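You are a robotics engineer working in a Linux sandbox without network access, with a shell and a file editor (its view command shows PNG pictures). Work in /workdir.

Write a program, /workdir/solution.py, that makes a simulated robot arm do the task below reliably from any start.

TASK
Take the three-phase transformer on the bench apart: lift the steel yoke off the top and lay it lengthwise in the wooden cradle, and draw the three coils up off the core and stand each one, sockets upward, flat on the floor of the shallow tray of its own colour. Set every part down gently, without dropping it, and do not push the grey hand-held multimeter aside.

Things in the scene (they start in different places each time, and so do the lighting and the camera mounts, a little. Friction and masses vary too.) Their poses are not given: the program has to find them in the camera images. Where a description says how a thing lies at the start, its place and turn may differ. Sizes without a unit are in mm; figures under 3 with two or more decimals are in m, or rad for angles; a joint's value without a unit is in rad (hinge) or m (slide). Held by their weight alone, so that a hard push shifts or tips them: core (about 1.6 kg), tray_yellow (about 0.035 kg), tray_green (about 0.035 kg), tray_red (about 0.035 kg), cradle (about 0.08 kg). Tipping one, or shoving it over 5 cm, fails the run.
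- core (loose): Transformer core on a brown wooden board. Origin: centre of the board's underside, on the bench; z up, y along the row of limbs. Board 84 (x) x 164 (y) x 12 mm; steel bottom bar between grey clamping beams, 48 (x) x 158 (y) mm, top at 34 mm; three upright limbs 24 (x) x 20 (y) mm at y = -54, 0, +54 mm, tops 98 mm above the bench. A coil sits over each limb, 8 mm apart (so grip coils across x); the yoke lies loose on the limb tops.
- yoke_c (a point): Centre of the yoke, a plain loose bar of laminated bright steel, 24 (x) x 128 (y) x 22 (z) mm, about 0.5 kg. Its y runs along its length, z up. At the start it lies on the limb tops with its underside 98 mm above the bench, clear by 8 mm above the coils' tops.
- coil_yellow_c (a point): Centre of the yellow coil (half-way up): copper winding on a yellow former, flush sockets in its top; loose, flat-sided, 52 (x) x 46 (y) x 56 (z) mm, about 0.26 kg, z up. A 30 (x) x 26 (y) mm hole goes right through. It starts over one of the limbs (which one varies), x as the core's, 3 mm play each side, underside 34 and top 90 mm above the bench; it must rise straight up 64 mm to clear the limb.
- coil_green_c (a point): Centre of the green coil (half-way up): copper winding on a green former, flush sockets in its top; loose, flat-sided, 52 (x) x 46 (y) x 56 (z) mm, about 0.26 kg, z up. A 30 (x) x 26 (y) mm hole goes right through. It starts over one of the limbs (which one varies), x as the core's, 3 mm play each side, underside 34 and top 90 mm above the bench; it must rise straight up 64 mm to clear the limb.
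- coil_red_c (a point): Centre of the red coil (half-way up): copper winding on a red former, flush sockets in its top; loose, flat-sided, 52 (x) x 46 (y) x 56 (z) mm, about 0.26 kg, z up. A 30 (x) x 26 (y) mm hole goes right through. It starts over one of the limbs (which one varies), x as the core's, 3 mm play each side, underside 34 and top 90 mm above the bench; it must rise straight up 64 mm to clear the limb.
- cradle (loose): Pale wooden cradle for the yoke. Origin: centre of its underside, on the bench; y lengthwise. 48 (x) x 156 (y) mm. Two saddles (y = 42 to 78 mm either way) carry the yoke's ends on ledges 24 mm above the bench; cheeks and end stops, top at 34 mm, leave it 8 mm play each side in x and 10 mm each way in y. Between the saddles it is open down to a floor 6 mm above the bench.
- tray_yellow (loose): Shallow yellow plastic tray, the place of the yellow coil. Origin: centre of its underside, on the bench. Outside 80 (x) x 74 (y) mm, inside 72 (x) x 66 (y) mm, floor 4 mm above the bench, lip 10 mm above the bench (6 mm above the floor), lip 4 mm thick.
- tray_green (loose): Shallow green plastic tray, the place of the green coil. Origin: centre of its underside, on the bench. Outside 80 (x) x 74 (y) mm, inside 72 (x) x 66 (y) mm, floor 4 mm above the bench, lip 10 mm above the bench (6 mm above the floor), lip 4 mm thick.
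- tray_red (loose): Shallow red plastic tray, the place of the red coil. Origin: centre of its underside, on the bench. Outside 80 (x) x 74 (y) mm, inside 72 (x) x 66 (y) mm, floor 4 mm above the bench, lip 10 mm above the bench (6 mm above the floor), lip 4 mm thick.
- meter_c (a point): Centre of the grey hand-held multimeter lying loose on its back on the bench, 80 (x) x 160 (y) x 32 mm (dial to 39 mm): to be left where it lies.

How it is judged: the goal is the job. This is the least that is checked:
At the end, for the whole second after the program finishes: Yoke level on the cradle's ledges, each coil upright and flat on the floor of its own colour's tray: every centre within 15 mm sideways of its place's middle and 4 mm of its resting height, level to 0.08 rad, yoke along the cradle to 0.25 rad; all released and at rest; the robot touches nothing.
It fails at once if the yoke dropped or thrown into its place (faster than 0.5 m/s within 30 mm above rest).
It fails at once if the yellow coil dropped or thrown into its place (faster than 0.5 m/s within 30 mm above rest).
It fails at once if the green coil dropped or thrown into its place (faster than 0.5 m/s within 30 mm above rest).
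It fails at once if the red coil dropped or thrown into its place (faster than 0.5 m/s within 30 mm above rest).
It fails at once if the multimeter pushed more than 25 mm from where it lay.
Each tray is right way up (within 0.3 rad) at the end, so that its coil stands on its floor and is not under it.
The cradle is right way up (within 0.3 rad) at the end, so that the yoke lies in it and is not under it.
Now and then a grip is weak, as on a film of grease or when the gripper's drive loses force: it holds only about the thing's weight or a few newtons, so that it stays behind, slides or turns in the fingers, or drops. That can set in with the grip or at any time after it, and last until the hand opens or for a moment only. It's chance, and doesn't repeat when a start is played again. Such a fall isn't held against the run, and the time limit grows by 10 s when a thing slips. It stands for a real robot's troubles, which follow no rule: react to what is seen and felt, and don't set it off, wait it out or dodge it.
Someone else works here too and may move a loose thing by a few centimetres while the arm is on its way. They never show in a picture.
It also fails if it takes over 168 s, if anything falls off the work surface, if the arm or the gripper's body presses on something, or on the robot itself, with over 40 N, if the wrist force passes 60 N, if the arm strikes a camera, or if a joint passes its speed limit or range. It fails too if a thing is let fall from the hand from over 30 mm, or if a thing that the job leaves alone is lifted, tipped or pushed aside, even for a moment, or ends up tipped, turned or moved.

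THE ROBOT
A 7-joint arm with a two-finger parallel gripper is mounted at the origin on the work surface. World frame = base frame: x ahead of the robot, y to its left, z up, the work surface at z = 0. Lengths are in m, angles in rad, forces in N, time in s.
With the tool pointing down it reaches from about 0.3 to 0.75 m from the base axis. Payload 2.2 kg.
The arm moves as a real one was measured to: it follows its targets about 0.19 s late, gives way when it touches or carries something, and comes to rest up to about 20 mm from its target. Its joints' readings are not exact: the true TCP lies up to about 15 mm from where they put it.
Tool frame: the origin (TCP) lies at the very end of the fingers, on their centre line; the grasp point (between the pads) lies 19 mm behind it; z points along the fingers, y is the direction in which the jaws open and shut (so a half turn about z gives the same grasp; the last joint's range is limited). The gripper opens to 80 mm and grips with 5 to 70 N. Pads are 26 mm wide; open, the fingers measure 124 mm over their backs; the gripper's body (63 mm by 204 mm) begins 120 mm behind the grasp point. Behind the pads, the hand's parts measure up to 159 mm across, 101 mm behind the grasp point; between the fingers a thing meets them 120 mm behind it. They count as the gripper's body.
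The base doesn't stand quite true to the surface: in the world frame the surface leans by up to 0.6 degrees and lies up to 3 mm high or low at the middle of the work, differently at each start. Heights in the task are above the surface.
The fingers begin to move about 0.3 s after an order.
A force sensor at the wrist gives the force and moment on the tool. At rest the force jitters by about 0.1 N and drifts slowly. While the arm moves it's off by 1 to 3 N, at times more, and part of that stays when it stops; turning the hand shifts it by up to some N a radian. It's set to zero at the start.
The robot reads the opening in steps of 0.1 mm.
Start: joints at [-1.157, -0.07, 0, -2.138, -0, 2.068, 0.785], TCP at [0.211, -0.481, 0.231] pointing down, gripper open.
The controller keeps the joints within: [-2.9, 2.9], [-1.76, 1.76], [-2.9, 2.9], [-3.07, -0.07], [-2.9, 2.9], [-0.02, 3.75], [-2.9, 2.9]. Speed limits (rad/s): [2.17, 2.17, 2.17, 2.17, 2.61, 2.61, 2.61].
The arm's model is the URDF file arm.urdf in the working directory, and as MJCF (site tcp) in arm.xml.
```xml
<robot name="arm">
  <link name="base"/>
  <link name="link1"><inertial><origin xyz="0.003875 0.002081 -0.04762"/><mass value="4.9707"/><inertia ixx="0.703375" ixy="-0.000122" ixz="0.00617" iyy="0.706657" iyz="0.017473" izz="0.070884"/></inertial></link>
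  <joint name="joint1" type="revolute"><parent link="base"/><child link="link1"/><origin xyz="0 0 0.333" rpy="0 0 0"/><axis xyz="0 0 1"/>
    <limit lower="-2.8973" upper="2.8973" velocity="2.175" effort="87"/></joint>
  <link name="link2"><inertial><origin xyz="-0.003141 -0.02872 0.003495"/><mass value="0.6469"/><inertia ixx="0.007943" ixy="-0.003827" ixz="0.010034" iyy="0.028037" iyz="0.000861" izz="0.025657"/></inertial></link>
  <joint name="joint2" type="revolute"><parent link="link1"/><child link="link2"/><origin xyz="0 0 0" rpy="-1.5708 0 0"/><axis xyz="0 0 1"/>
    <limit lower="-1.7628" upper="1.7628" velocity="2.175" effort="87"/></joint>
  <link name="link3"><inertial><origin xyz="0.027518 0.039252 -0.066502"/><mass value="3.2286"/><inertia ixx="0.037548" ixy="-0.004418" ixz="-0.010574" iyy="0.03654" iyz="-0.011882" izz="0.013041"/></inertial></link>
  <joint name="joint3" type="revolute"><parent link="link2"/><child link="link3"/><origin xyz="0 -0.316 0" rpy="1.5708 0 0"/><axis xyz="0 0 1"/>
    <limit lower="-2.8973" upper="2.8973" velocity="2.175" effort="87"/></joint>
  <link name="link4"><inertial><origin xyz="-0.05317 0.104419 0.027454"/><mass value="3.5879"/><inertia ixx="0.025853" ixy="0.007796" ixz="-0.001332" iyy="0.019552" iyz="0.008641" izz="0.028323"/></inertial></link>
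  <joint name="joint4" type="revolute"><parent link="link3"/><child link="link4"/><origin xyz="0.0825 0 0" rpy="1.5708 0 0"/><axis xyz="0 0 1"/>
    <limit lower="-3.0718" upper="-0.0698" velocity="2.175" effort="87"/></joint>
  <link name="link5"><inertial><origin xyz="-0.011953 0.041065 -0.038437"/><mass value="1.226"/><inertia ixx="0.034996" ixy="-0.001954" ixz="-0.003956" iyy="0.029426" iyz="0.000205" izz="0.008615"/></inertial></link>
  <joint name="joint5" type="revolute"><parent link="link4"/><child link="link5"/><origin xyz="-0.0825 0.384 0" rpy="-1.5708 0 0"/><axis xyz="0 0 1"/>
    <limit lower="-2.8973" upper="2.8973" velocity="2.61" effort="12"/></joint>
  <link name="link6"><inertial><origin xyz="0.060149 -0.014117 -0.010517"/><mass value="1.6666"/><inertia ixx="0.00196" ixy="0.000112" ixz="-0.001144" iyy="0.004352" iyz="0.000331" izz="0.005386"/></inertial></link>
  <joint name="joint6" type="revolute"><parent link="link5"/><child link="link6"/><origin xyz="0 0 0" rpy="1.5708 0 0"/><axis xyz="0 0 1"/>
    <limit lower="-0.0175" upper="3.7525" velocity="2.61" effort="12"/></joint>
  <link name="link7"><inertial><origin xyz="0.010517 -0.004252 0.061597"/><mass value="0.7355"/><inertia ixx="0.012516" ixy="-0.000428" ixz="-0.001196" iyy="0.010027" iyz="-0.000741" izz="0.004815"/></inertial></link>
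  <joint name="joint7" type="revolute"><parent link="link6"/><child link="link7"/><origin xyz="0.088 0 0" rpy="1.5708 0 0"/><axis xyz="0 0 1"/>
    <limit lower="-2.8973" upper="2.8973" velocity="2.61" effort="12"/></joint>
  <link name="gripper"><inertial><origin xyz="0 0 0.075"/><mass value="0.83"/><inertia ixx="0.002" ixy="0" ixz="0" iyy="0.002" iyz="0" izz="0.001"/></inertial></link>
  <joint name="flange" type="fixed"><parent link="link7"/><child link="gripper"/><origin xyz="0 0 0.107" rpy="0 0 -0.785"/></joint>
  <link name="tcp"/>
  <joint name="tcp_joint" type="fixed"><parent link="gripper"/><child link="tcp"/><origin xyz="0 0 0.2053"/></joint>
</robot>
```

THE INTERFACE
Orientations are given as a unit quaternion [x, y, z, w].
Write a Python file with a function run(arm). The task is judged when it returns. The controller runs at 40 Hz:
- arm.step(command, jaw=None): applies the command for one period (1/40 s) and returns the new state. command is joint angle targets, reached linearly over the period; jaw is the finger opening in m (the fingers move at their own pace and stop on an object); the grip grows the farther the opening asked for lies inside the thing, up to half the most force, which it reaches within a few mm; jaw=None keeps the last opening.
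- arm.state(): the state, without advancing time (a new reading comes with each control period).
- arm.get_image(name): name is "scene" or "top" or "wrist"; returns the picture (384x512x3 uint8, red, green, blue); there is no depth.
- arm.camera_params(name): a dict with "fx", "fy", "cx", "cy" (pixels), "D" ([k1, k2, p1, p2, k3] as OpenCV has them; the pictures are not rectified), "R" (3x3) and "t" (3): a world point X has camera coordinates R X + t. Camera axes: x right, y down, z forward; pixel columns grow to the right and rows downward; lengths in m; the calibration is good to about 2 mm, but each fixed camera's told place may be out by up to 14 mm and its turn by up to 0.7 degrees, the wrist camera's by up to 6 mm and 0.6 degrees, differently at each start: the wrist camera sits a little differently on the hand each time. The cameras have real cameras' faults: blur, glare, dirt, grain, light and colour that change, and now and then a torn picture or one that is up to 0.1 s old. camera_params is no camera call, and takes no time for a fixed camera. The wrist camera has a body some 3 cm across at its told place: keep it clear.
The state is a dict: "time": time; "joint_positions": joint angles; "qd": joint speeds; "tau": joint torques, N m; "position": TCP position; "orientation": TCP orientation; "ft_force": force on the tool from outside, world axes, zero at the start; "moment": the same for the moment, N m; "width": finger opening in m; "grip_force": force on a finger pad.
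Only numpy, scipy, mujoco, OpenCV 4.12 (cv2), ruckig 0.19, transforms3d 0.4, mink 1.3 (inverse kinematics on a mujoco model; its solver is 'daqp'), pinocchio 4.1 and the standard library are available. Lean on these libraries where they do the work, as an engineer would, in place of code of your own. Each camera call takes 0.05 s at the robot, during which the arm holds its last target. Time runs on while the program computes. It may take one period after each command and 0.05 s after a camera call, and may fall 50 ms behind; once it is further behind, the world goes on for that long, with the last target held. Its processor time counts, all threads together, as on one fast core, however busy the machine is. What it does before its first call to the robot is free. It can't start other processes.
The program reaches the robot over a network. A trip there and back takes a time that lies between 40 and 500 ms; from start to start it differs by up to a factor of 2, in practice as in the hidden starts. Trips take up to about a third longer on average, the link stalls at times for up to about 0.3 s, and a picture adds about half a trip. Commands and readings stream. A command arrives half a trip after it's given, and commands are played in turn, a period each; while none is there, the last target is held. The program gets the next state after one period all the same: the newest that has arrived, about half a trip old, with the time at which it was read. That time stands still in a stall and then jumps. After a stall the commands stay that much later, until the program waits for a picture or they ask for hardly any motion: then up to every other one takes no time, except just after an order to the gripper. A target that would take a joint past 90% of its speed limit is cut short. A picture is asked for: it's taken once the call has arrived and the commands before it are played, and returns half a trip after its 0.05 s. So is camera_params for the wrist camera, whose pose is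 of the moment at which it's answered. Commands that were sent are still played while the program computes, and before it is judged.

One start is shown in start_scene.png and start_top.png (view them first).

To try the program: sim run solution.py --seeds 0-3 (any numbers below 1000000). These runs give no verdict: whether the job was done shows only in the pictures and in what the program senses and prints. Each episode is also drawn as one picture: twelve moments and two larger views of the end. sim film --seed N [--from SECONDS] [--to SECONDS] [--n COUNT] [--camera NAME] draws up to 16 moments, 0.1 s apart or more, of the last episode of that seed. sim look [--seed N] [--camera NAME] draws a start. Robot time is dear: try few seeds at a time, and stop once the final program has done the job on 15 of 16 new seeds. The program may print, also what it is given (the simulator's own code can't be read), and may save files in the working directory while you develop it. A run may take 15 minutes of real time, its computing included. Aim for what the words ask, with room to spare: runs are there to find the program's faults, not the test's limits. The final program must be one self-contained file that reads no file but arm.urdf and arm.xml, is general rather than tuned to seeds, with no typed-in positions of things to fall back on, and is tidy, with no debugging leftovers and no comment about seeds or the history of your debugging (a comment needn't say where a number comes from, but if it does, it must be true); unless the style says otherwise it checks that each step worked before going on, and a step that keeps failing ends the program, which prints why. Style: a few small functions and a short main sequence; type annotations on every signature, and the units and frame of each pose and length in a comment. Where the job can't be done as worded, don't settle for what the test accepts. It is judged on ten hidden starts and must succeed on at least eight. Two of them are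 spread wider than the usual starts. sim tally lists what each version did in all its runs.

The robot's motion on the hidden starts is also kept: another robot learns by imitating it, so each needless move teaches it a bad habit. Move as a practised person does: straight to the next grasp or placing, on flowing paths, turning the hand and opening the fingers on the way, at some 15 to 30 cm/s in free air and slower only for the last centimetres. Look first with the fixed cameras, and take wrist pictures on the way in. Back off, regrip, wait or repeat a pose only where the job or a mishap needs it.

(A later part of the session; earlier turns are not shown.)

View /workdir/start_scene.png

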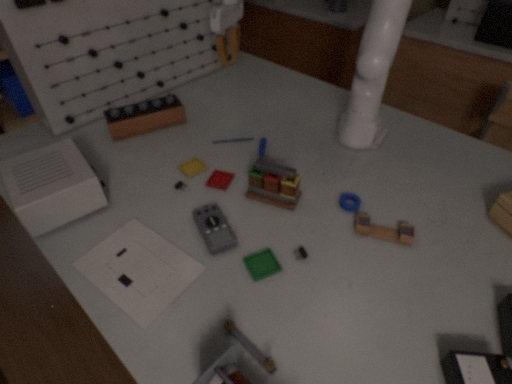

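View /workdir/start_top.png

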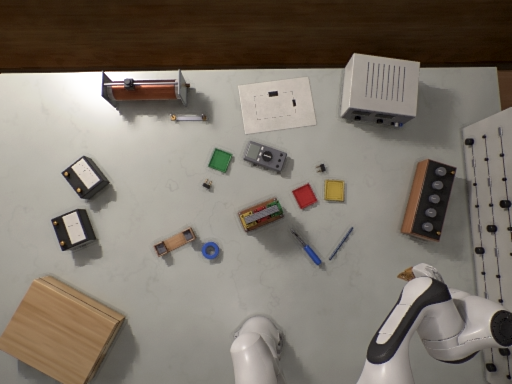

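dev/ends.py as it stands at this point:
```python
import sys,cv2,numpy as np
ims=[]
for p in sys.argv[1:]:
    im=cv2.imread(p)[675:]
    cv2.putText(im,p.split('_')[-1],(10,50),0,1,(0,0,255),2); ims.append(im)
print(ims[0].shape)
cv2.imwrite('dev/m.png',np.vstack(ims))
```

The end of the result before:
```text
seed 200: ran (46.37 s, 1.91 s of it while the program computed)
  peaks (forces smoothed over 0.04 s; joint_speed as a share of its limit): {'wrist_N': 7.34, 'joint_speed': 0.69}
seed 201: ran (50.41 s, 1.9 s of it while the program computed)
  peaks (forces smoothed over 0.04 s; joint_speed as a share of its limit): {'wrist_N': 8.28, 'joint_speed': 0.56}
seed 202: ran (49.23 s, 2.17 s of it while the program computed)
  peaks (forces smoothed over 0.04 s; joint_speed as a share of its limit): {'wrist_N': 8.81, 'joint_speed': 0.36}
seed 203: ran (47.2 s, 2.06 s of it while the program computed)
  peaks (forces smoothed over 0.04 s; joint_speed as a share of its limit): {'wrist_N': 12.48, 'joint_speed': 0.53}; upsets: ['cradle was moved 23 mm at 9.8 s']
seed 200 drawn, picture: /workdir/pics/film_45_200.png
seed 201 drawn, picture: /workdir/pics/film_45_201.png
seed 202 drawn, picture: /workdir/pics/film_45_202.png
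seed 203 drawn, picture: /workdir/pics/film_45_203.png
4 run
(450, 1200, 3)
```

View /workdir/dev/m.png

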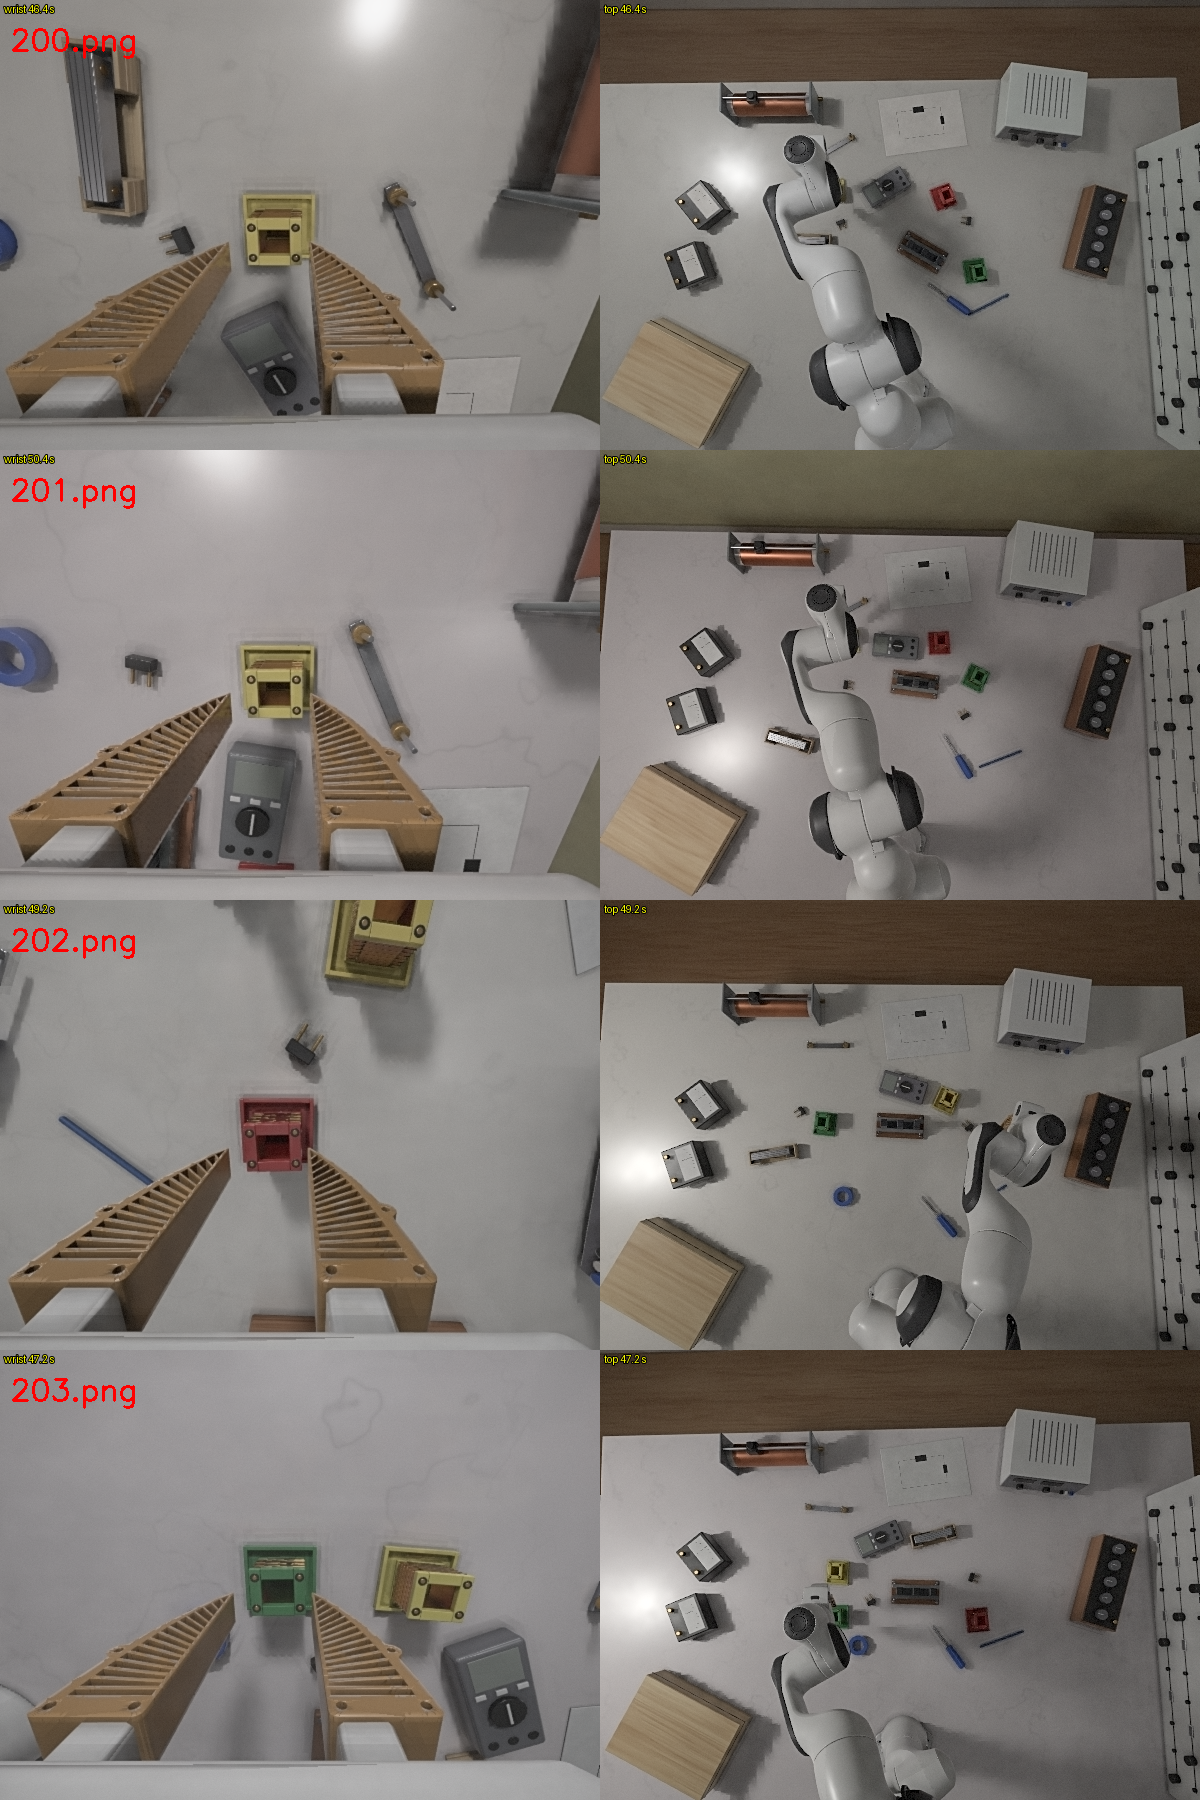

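```bash
cd /workdir && sim run solution.py --seeds 204-207 && python dev/ends.py pics/film_*_20[4-7].png
```

View /workdir/dev/m.png

```text
seed 204: ran (45.18 s, 1.93 s of it while the program computed)
  peaks (forces smoothed over 0.04 s; joint_speed as a share of its limit): {'wrist_N': 7.2, 'joint_speed': 0.52}
seed 205: ran (49.86 s, 2.31 s of it while the program computed)
  peaks (forces smoothed over 0.04 s; joint_speed as a share of its limit): {'wrist_N': 11.32, 'joint_speed': 0.41}; upsets: ['cradle was moved 21 mm at 10.5 s']
seed 206: ran (55.03 s, 1.66 s of it while the program computed)
  peaks (forces smoothed over 0.04 s; joint_speed as a share of its limit): {'wrist_N': 8.79, 'joint_speed': 0.36}; upsets: ['cradle was moved 22 mm at 10.5 s']
  printed:
    green coil: it slipped out of the fingers
seed 207: ran (50.53 s, 1.57 s of it while the program computed)
  peaks (forces smoothed over 0.04 s; joint_speed as a share of its limit): {'wrist_N': 6.67, 'joint_speed': 0.54}; upsets: ['cradle was moved 16 mm at 5.3 s']
seed 204 drawn, picture: /workdir/pics/film_49_204.png
seed 205 drawn, picture: /workdir/pics/film_49_205.png
seed 206 drawn, picture: /workdir/pics/film_49_206.png
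seed 207 drawn, picture: /workdir/pics/film_49_207.png
4 run
(450, 1200, 3)
```

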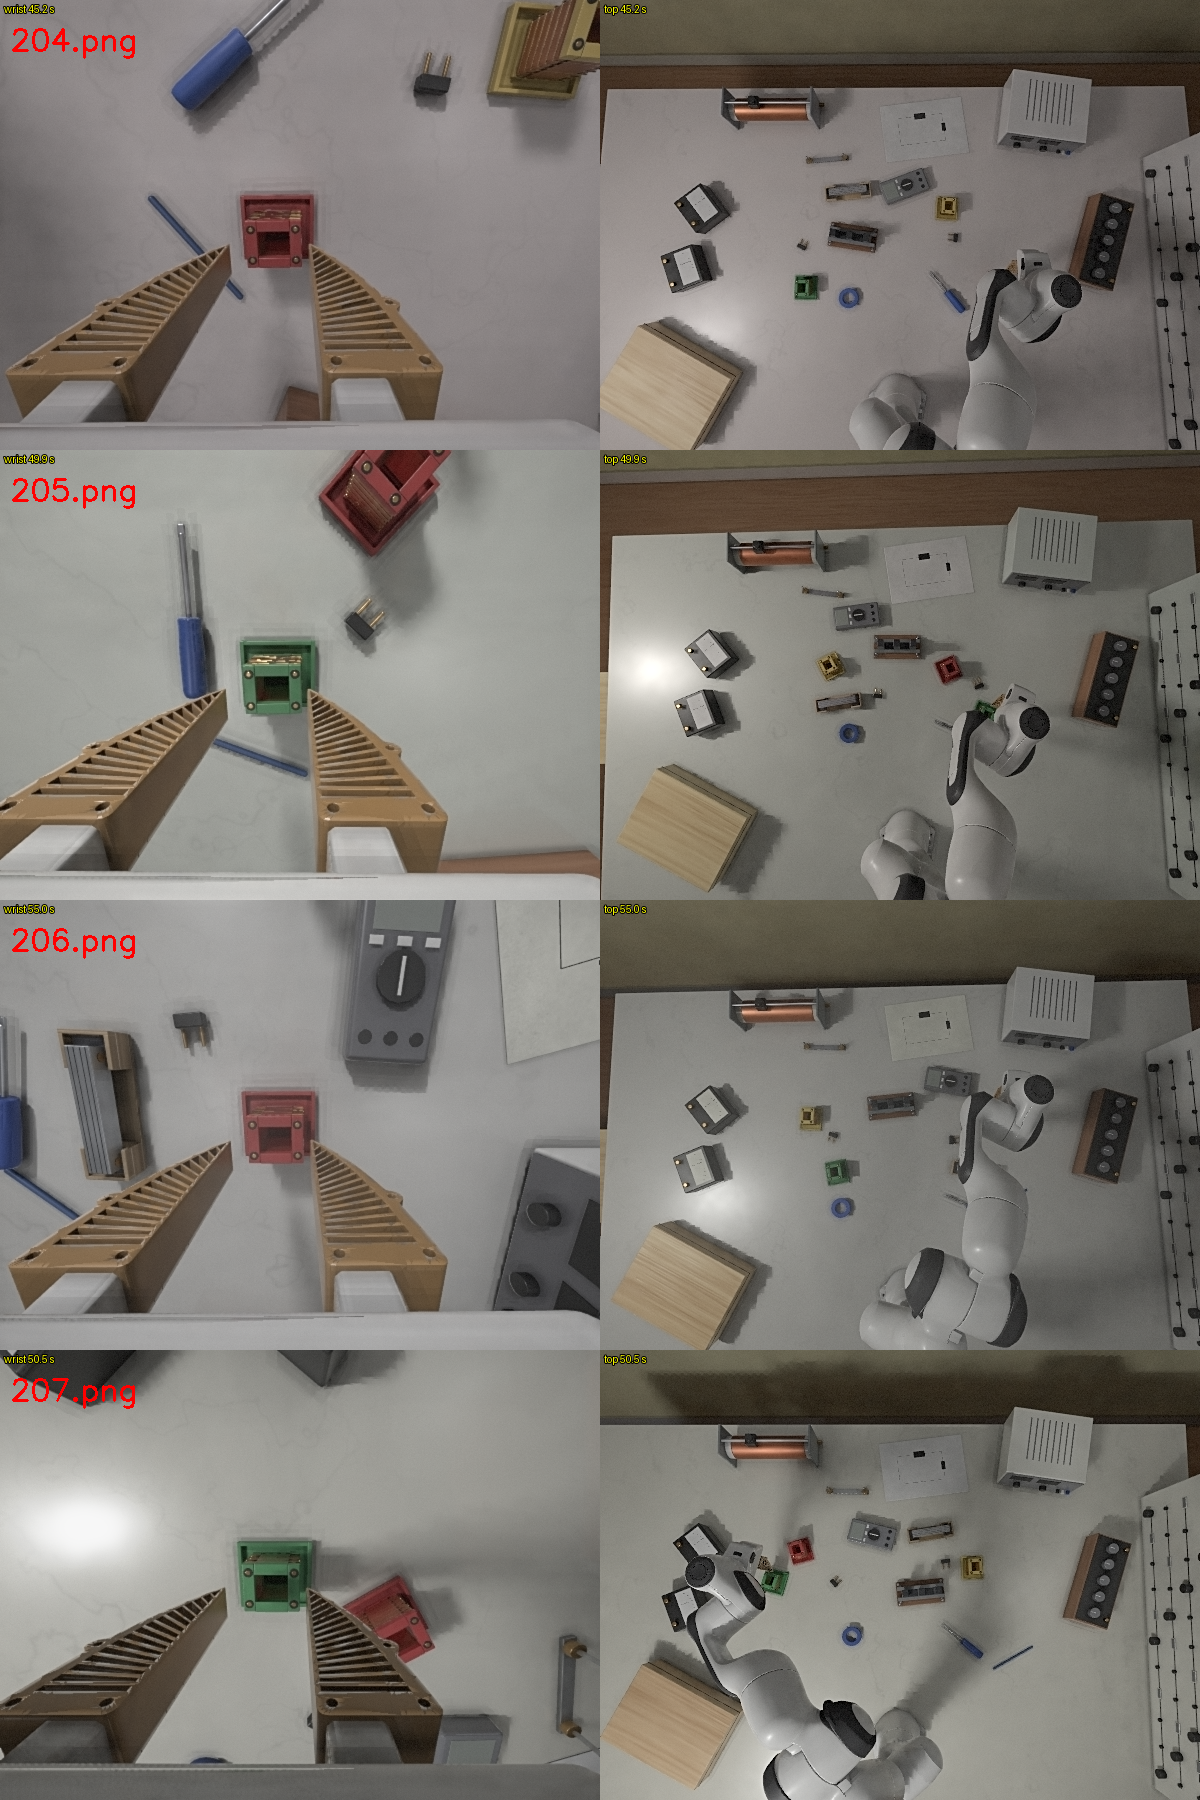

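```bash
cd /workdir && sim run solution.py --seeds 208-211 && python dev/ends.py pics/film_*_20[89].png pics/film_*_21[01].png
```

View /workdir/dev/m.png

```text
seed 208: ran (47.22 s, 1.71 s of it while the program computed)
  peaks (forces smoothed over 0.04 s; joint_speed as a share of its limit): {'wrist_N': 6.34, 'joint_speed': 0.56}
seed 209: ran (53.43 s, 1.89 s of it while the program computed)
  peaks (forces smoothed over 0.04 s; joint_speed as a share of its limit): {'wrist_N': 7.37, 'joint_speed': 0.29}
  printed:
    red coil: it slipped out of the fingers
seed 210: ran (45.67 s, 2.59 s of it while the program computed)
  peaks (forces smoothed over 0.04 s; joint_speed as a share of its limit): {'wrist_N': 11.58, 'joint_speed': 0.6}; upsets: ['cradle was moved 23 mm at 10.1 s']
seed 211: ran (50.35 s, 2.23 s of it while the program computed)
  peaks (forces smoothed over 0.04 s; joint_speed as a share of its limit): {'wrist_N': 6.81, 'joint_speed': 0.33}; upsets: ['cradle was moved 22 mm at 13.8 s']
  printed:
    yoke: it slipped out of the fingers
seed 208 drawn, picture: /workdir/pics/film_53_208.png
seed 209 drawn, picture: /workdir/pics/film_53_209.png
seed 210 drawn, picture: /workdir/pics/film_53_210.png
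seed 211 drawn, picture: /workdir/pics/film_53_211.png
4 run
(450, 1200, 3)
```

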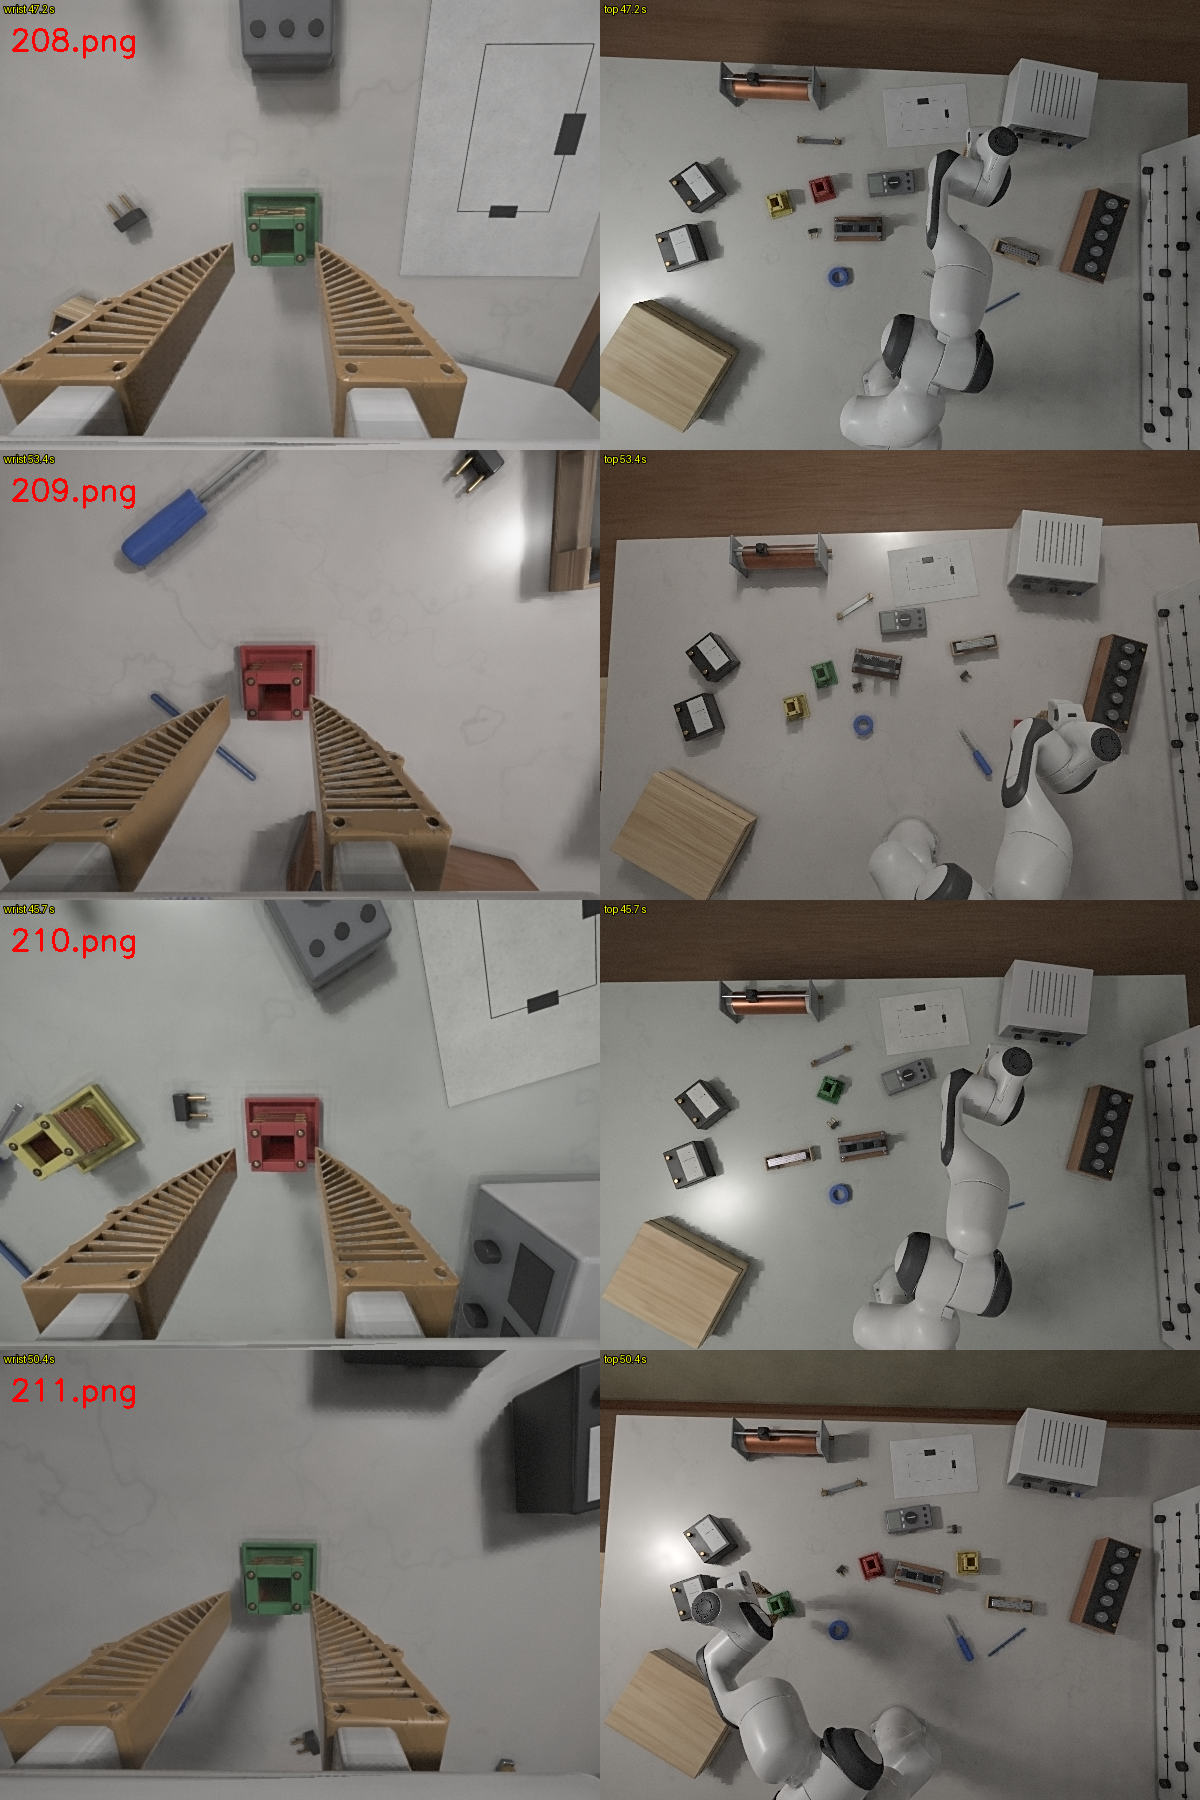

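```bash
cd /workdir && sim run solution.py --seeds 212-215 && python dev/ends.py pics/film_*_21[2-5].png; sim tally
```

View /workdir/dev/m.png

```text
seed 212: ran (46.48 s, 1.78 s of it while the program computed)
  peaks (forces smoothed over 0.04 s; joint_speed as a share of its limit): {'wrist_N': 6.99, 'joint_speed': 0.48}
seed 213: ran (48.41 s, 1.85 s of it while the program computed)
  peaks (forces smoothed over 0.04 s; joint_speed as a share of its limit): {'wrist_N': 8.2, 'joint_speed': 0.46}
seed 214: ran (44.56 s, 2.23 s of it while the program computed)
  peaks (forces smoothed over 0.04 s; joint_speed as a share of its limit): {'wrist_N': 11.33, 'joint_speed': 0.54}; upsets: ['cradle was moved 24 mm at 9.1 s']
seed 215: ran (43.1 s, 2.1 s of it while the program computed)
  peaks (forces smoothed over 0.04 s; joint_speed as a share of its limit): {'wrist_N': 12.98, 'joint_speed': 0.51}; upsets: ['cradle was moved 25 mm at 4.7 s']
seed 212 drawn, picture: /workdir/pics/film_57_212.png
seed 213 drawn, picture: /workdir/pics/film_57_213.png
seed 214 drawn, picture: /workdir/pics/film_57_214.png
seed 215 drawn, picture: /workdir/pics/film_57_215.png
4 run
(450, 1200, 3)
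version 1, dev/cap.py: 2 runs, on seeds 0-1; peak wrist force 0 N, highest fall 0 mm, largest shift of a thing to be left alone 0 mm
version 2, dev/ex1.py: 1 runs, on seeds 1; peak wrist force 1 N, highest fall 0 mm, largest shift of a thing to be left alone 0 mm
version 3, dev/rec.py: 14 runs, on seeds 1-14; peak wrist force 11 N, highest fall 0 mm, largest shift of a thing to be left alone 0 mm
version 4, dev/inj.py: 4 runs, on seeds 5-8; peak wrist force 42 N, highest fall 104 mm, largest shift of a thing to be left alone 142 mm
version 5, dev/inj.py: 7 runs, on seeds 15-21; peak wrist force 25 N, highest fall 74 mm, largest shift of a thing to be left alone 57 mm
version 6, solution.py: 12 runs, on seeds 100-111; peak wrist force 11 N, highest fall 0 mm, largest shift of a thing to be left alone 13 mm
version 7, dev/cap2.py: 1 runs, on seeds 109; peak wrist force 0 N, highest fall 0 mm, largest shift of a thing to be left alone 0 mm
version 8, solution.py as it stands: 16 runs, on seeds 200-215; peak wrist force 13 N, highest fall 0 mm, largest shift of a thing to be left alone 0 mm
```

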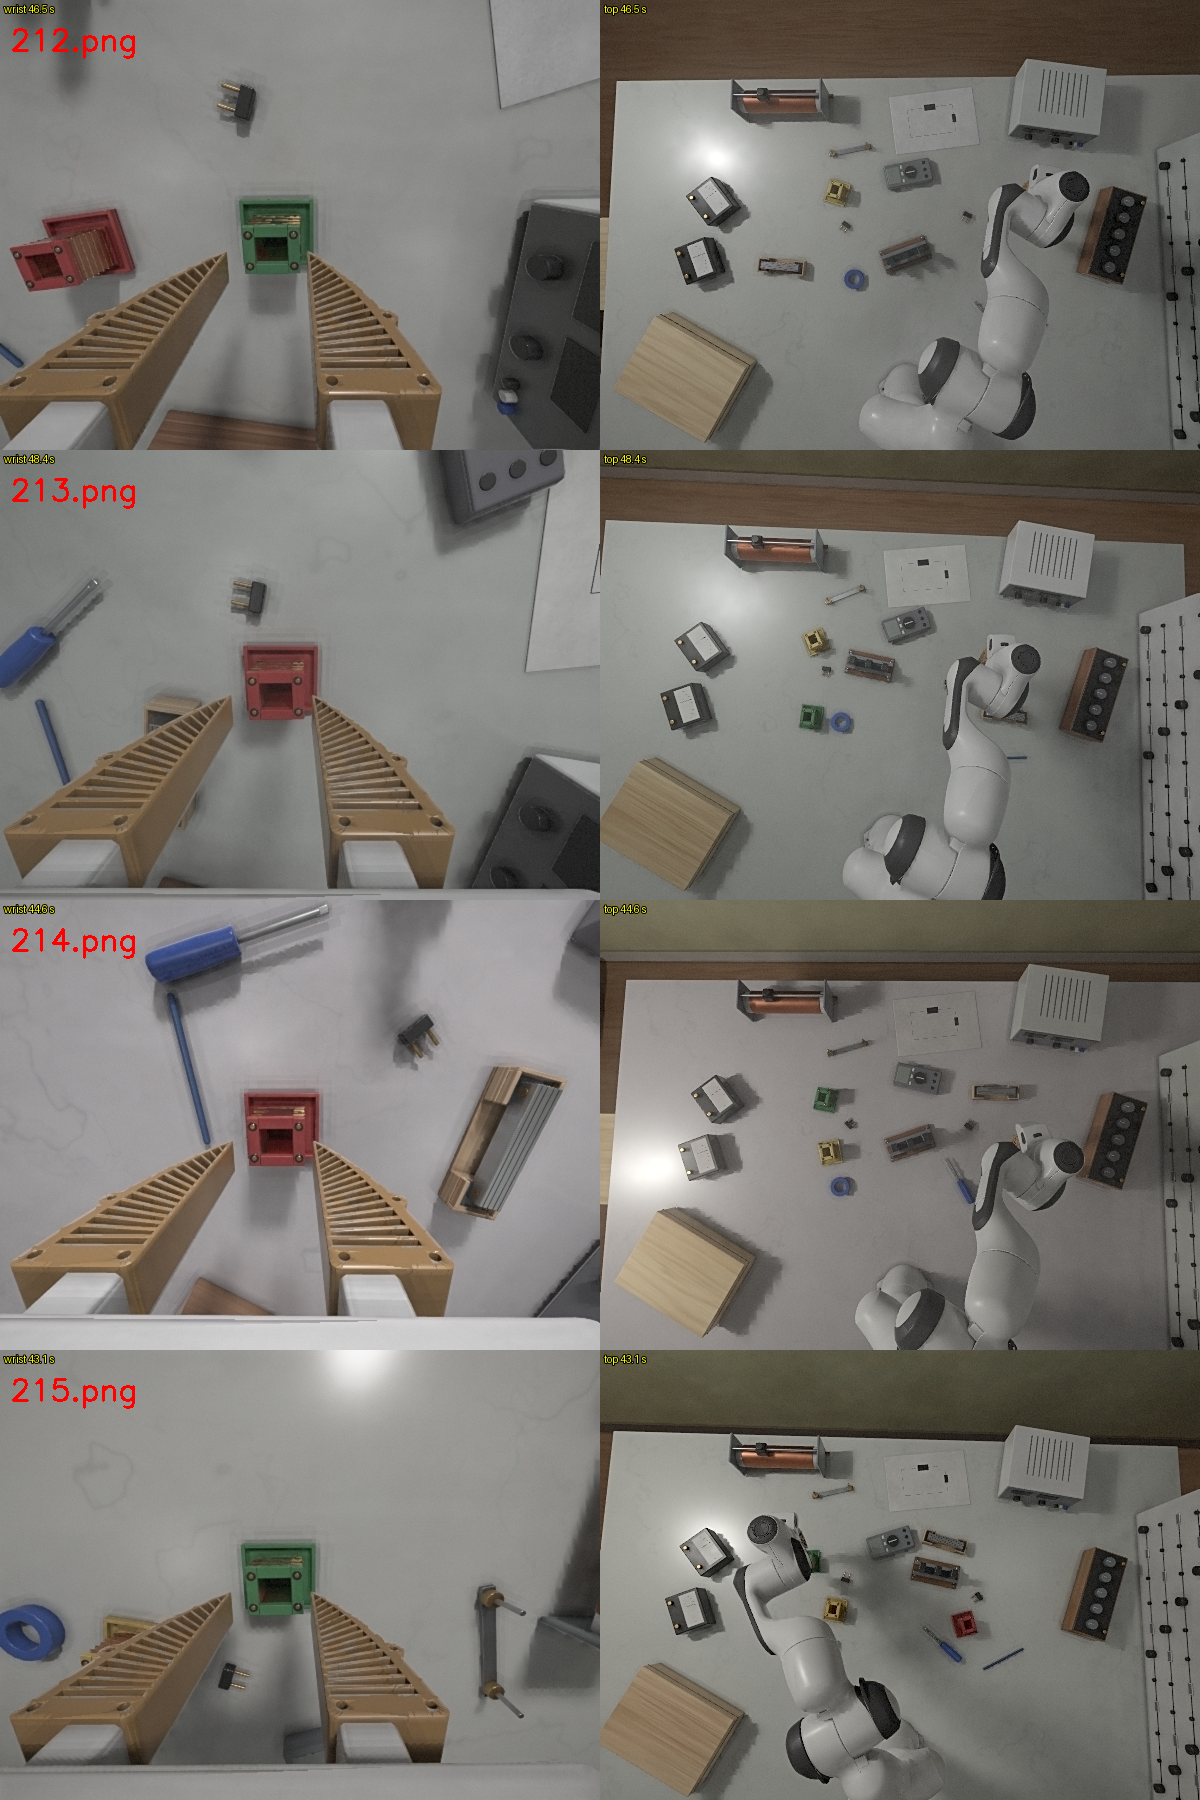

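```bash
cd /workdir && for s in 100 101 102 103 104 105 106 107 108 109 110 111; do sim look --seed $s --camera top; done 2>&1 | tail -14
```

```text
picture: /workdir/pics/look_42.png
picture: /workdir/pics/look_43.png
picture: /workdir/pics/look_44.png
picture: /workdir/pics/look_45.png
picture: /workdir/pics/look_46.png
picture: /workdir/pics/look_47.png
picture: /workdir/pics/look_48.png
picture: /workdir/pics/look_49.png
picture: /workdir/pics/look_50.png
picture: /workdir/pics/look_51.png
picture: /workdir/pics/look_52.png
picture: /workdir/pics/look_53.png
```

```bash
cd /workdir && python - <<'E'
import cv2,glob,numpy as np
T=[]
for k,s in enumerate(range(100,112)):
    a=cv2.imread(f'pics/look_{42+k}.png'); b=cv2.imread(glob.glob(f'pics/film_*_{s}.png')[0])[675:,600:]
    if k==0: print(a.shape,b.shape)
    a=cv2.resize(a,(600,450),interpolation=cv2.INTER_AREA)
    ga,gb=[cv2.cvtColor(x,cv2.COLOR_BGR2GRAY).astype(float) for x in(a,b)]
    ga*=np.median(gb)/np.median(ga)
    im=np.dstack([ga,ga,gb]).clip(0,255).astype(np.uint8)[130:330,160:460]
    im=cv2.resize(im,None,fx=2,fy=2,interpolation=cv2.INTER_CUBIC); cv2.putText(im,str(s),(5,30),0,1,(0,255,255),2); T.append(im)
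cv2.imwrite('dev/m.png',np.vstack([np.hstack(T[i:i+3]) for i in range(0,12,3)]))
E
```

View /workdir/dev/m.png

```text
(384, 512, 3) (450, 600, 3)
```

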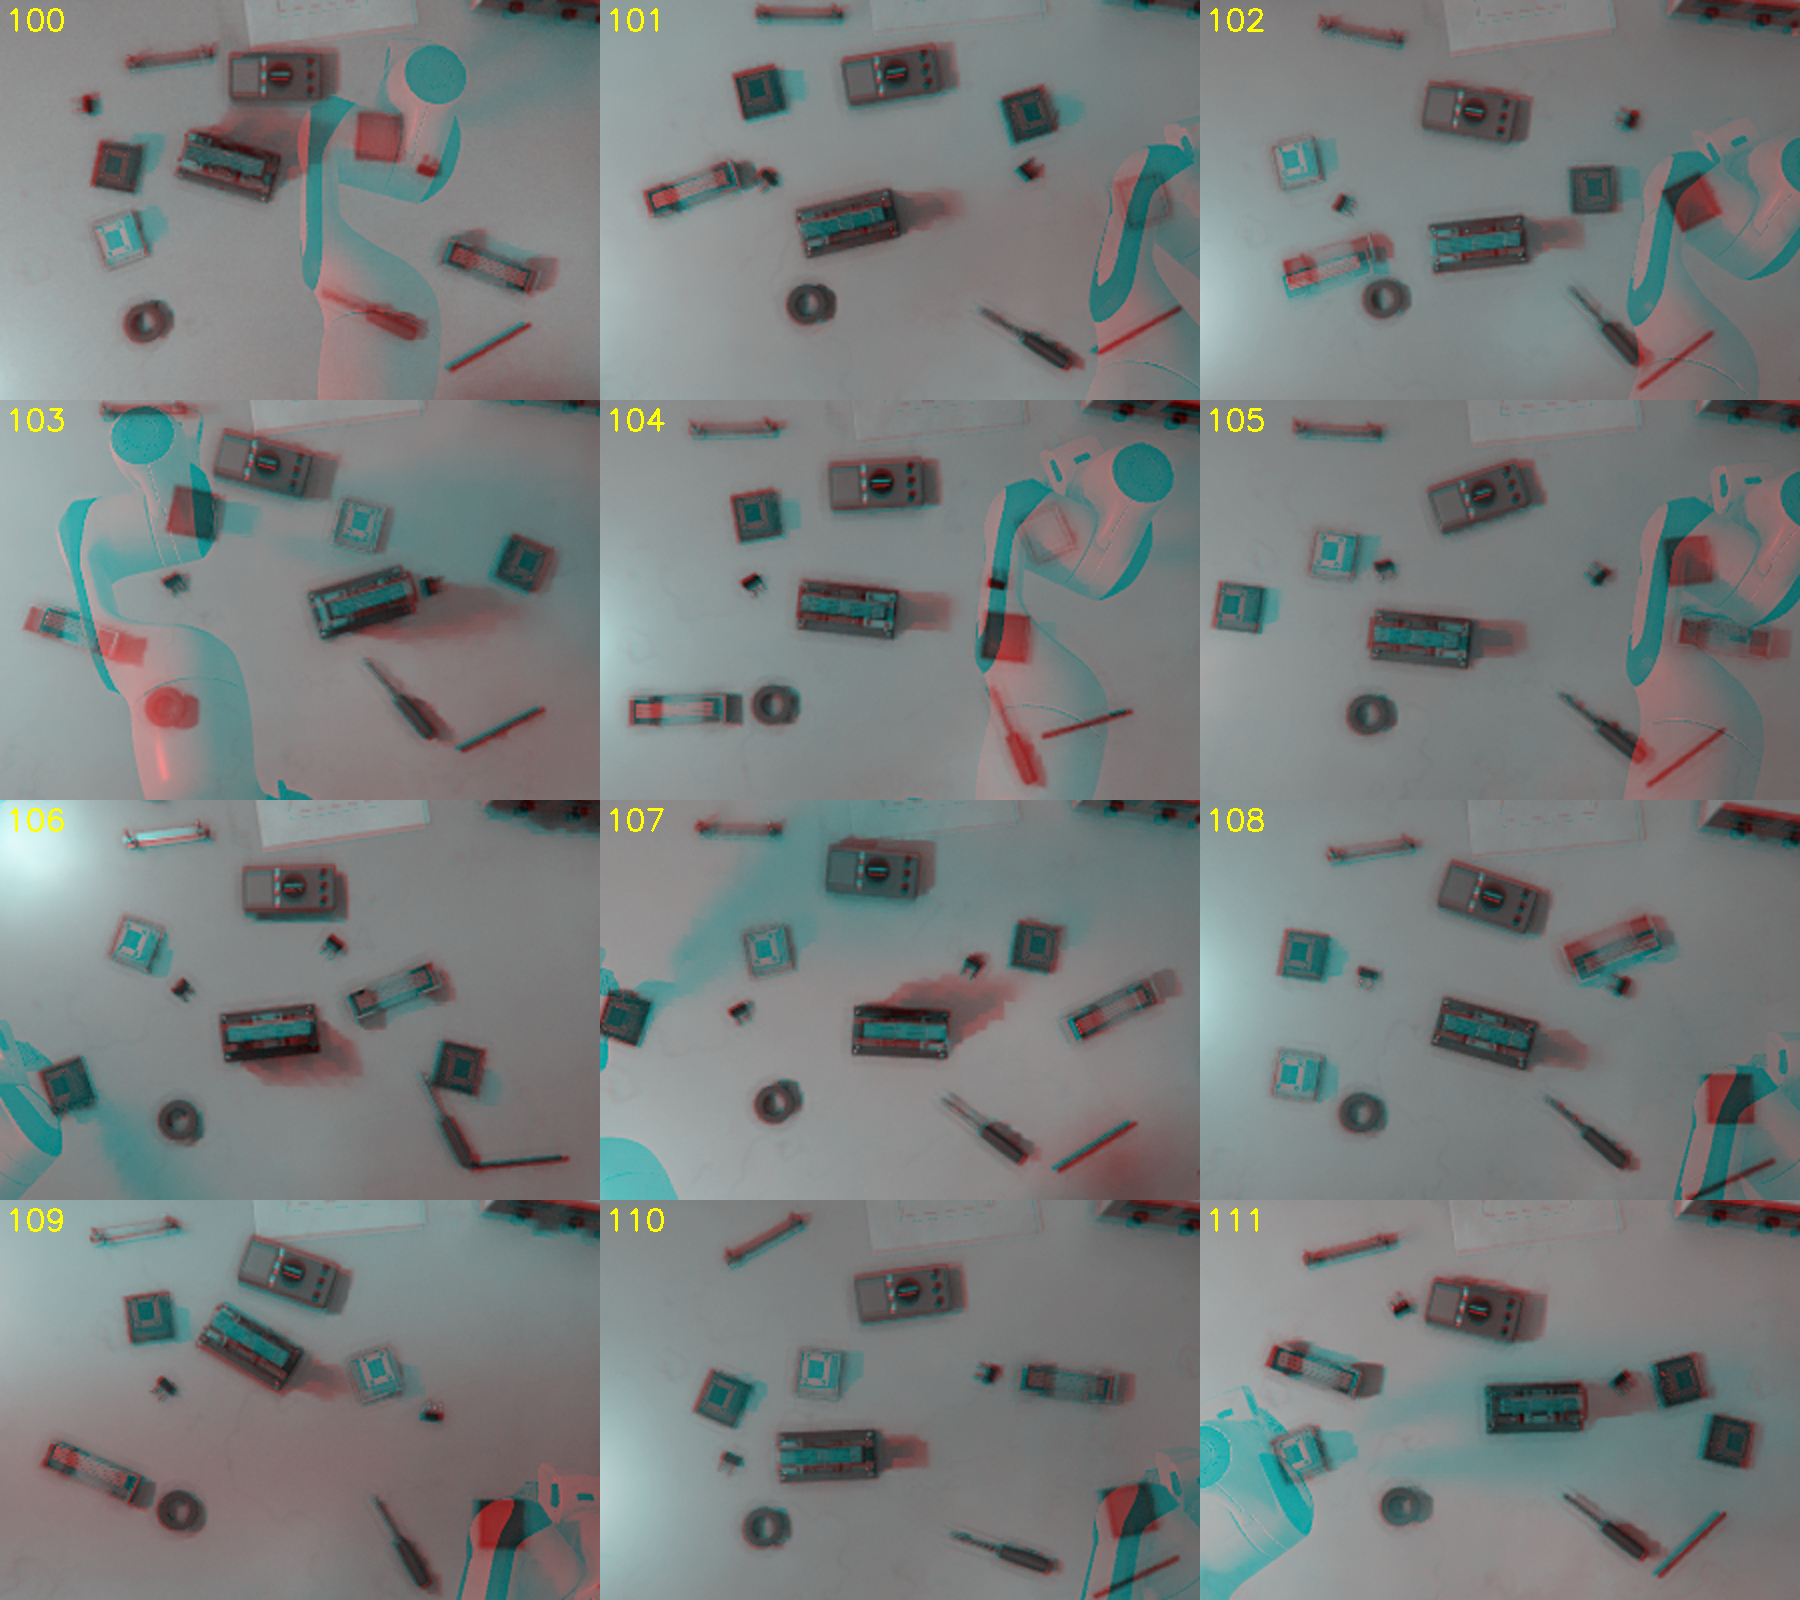

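```bash
cd /workdir && sim film --seed 108 --from 7 --to 22 --n 16 --camera top; sim film --seed 108 --from 11.5 --to 17.5 --n 12 --camera wrist
```

```text
picture: /workdir/pics/part_2_108.png
picture: /workdir/pics/part_3_108.png
```

View /workdir/pics/part_2_108.png

View /workdir/pics/part_3_108.png

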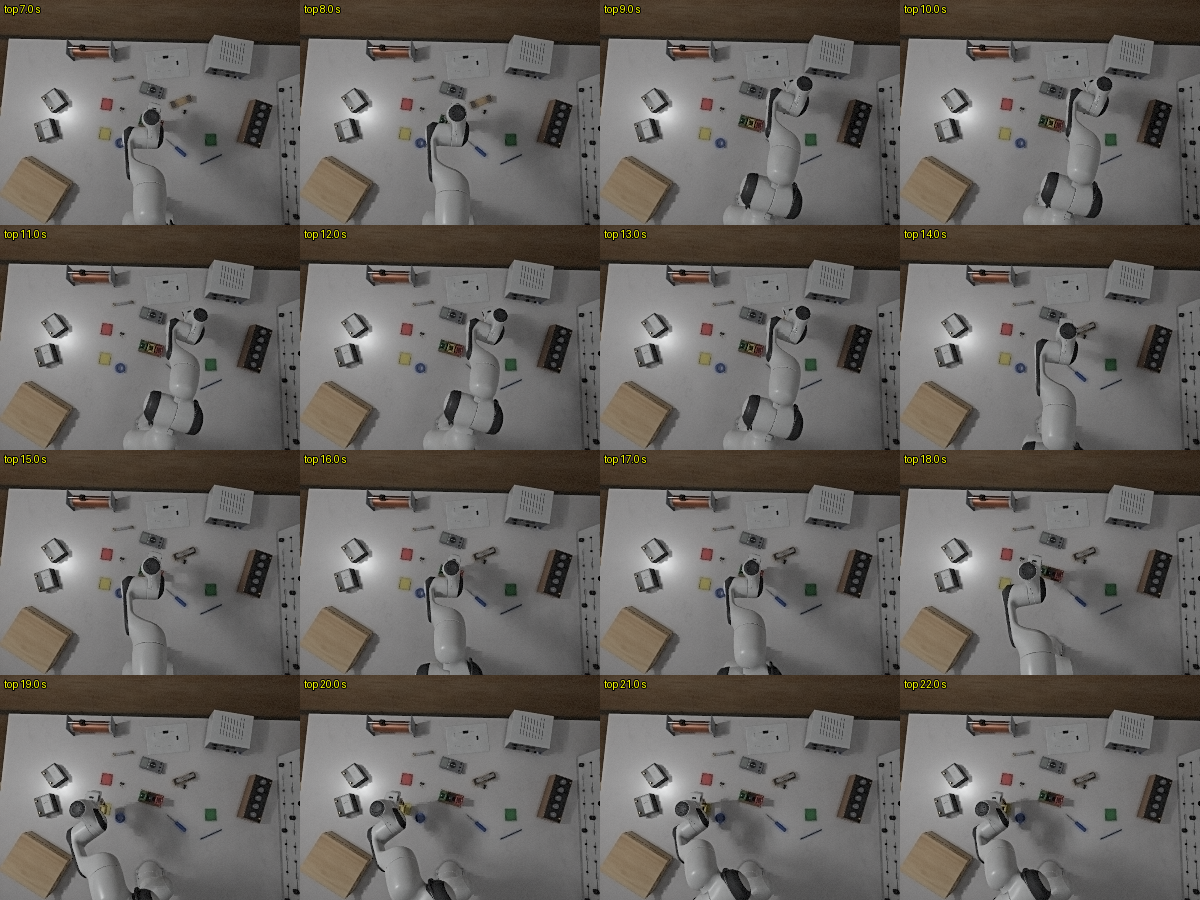

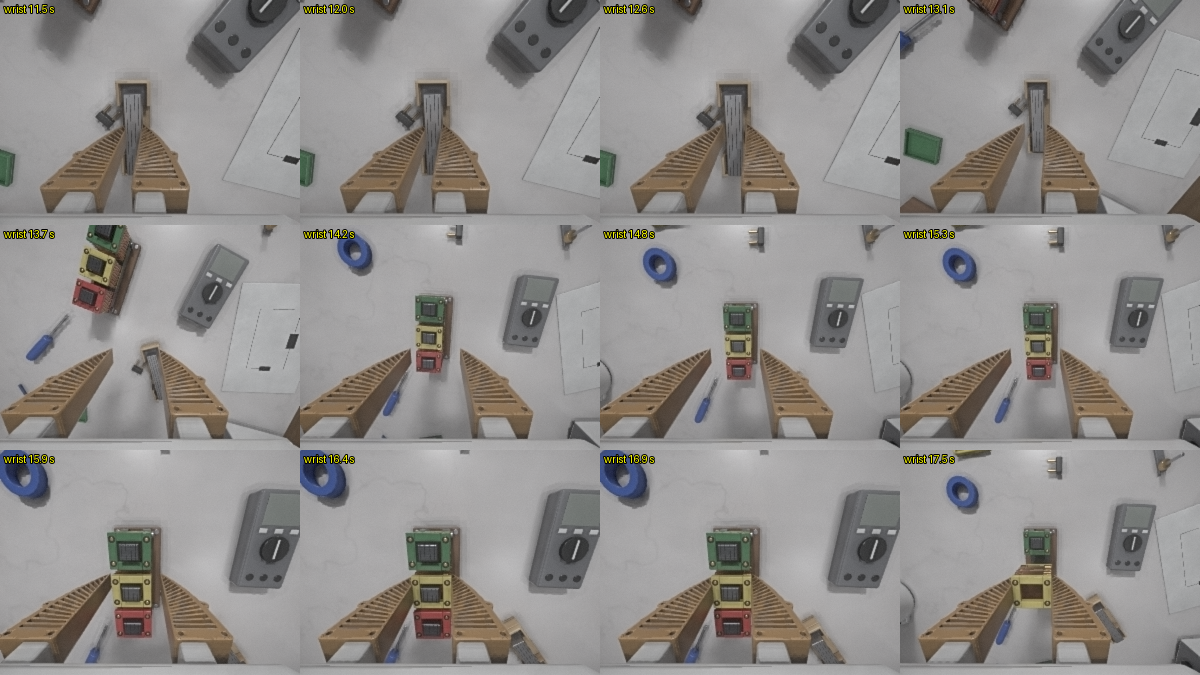

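```bash
cd /workdir && python - <<'E'
import cv2,glob,numpy as np
R=[]
for k,s,(x,y) in((50,108,(290,160)),(51,109,(220,150))):
    a=cv2.resize(cv2.imread(f'pics/look_{k}.png'),(600,450)); b=cv2.imread(glob.glob(f'pics/film_*_{s}.png')[0])[675:,600:]
    R.append(np.hstack([cv2.resize(i[y:y+110,x:x+140],None,fx=5,fy=5,interpolation=cv2.INTER_CUBIC) for i in(a,b)]))
cv2.imwrite('dev/m.png',np.vstack(R))
E
```

View /workdir/dev/m.png

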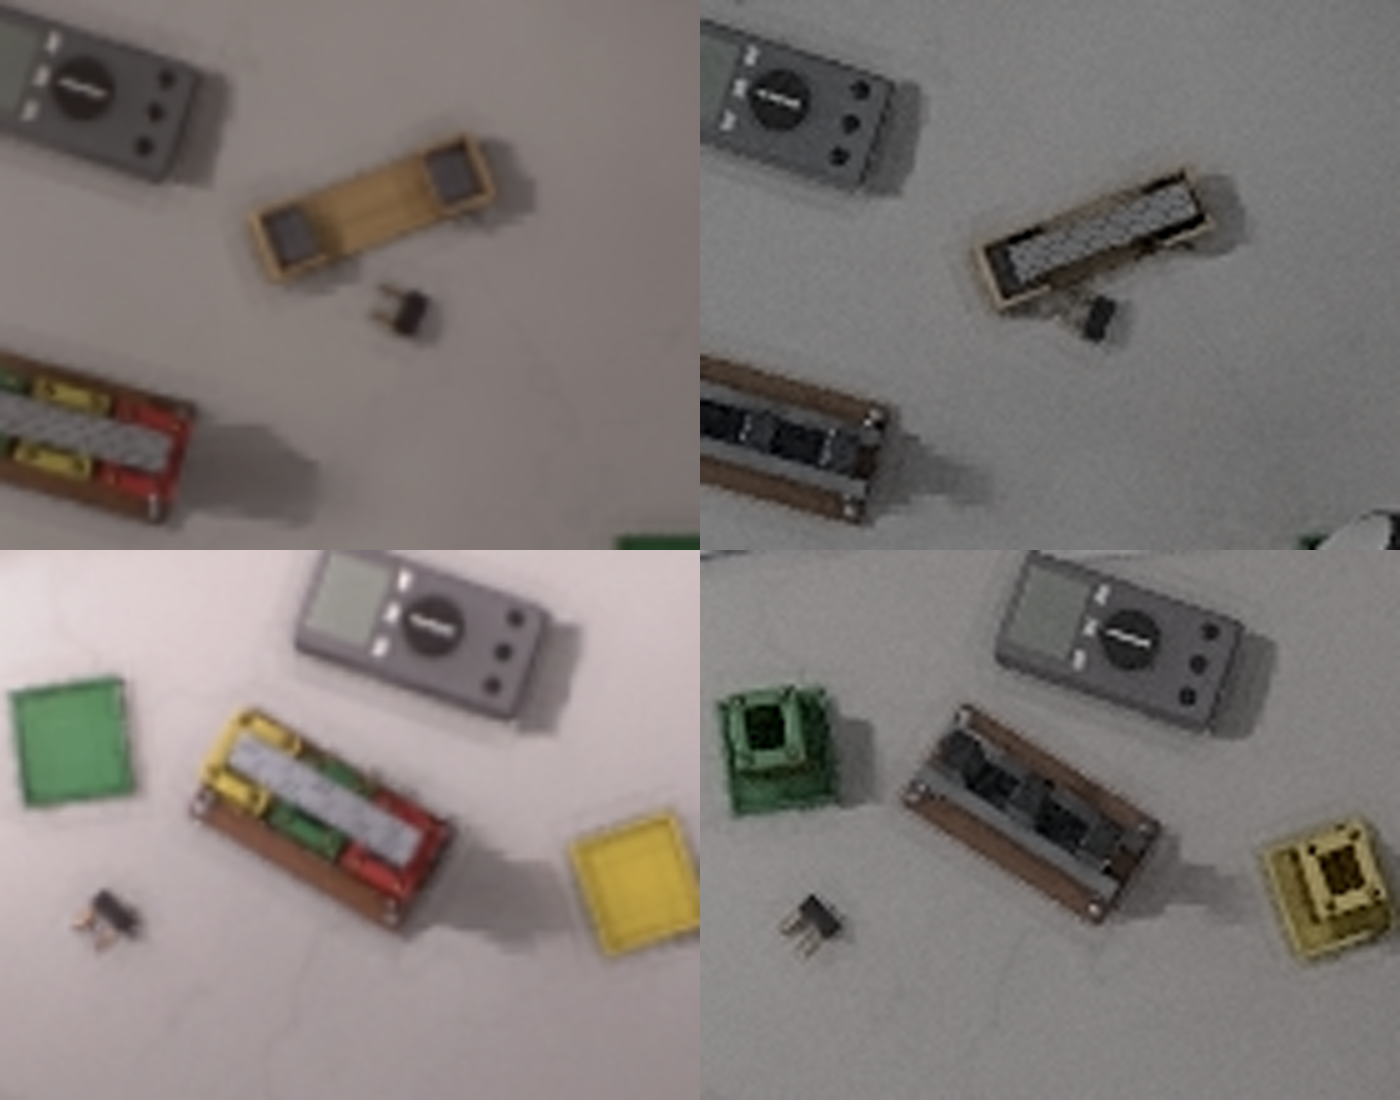

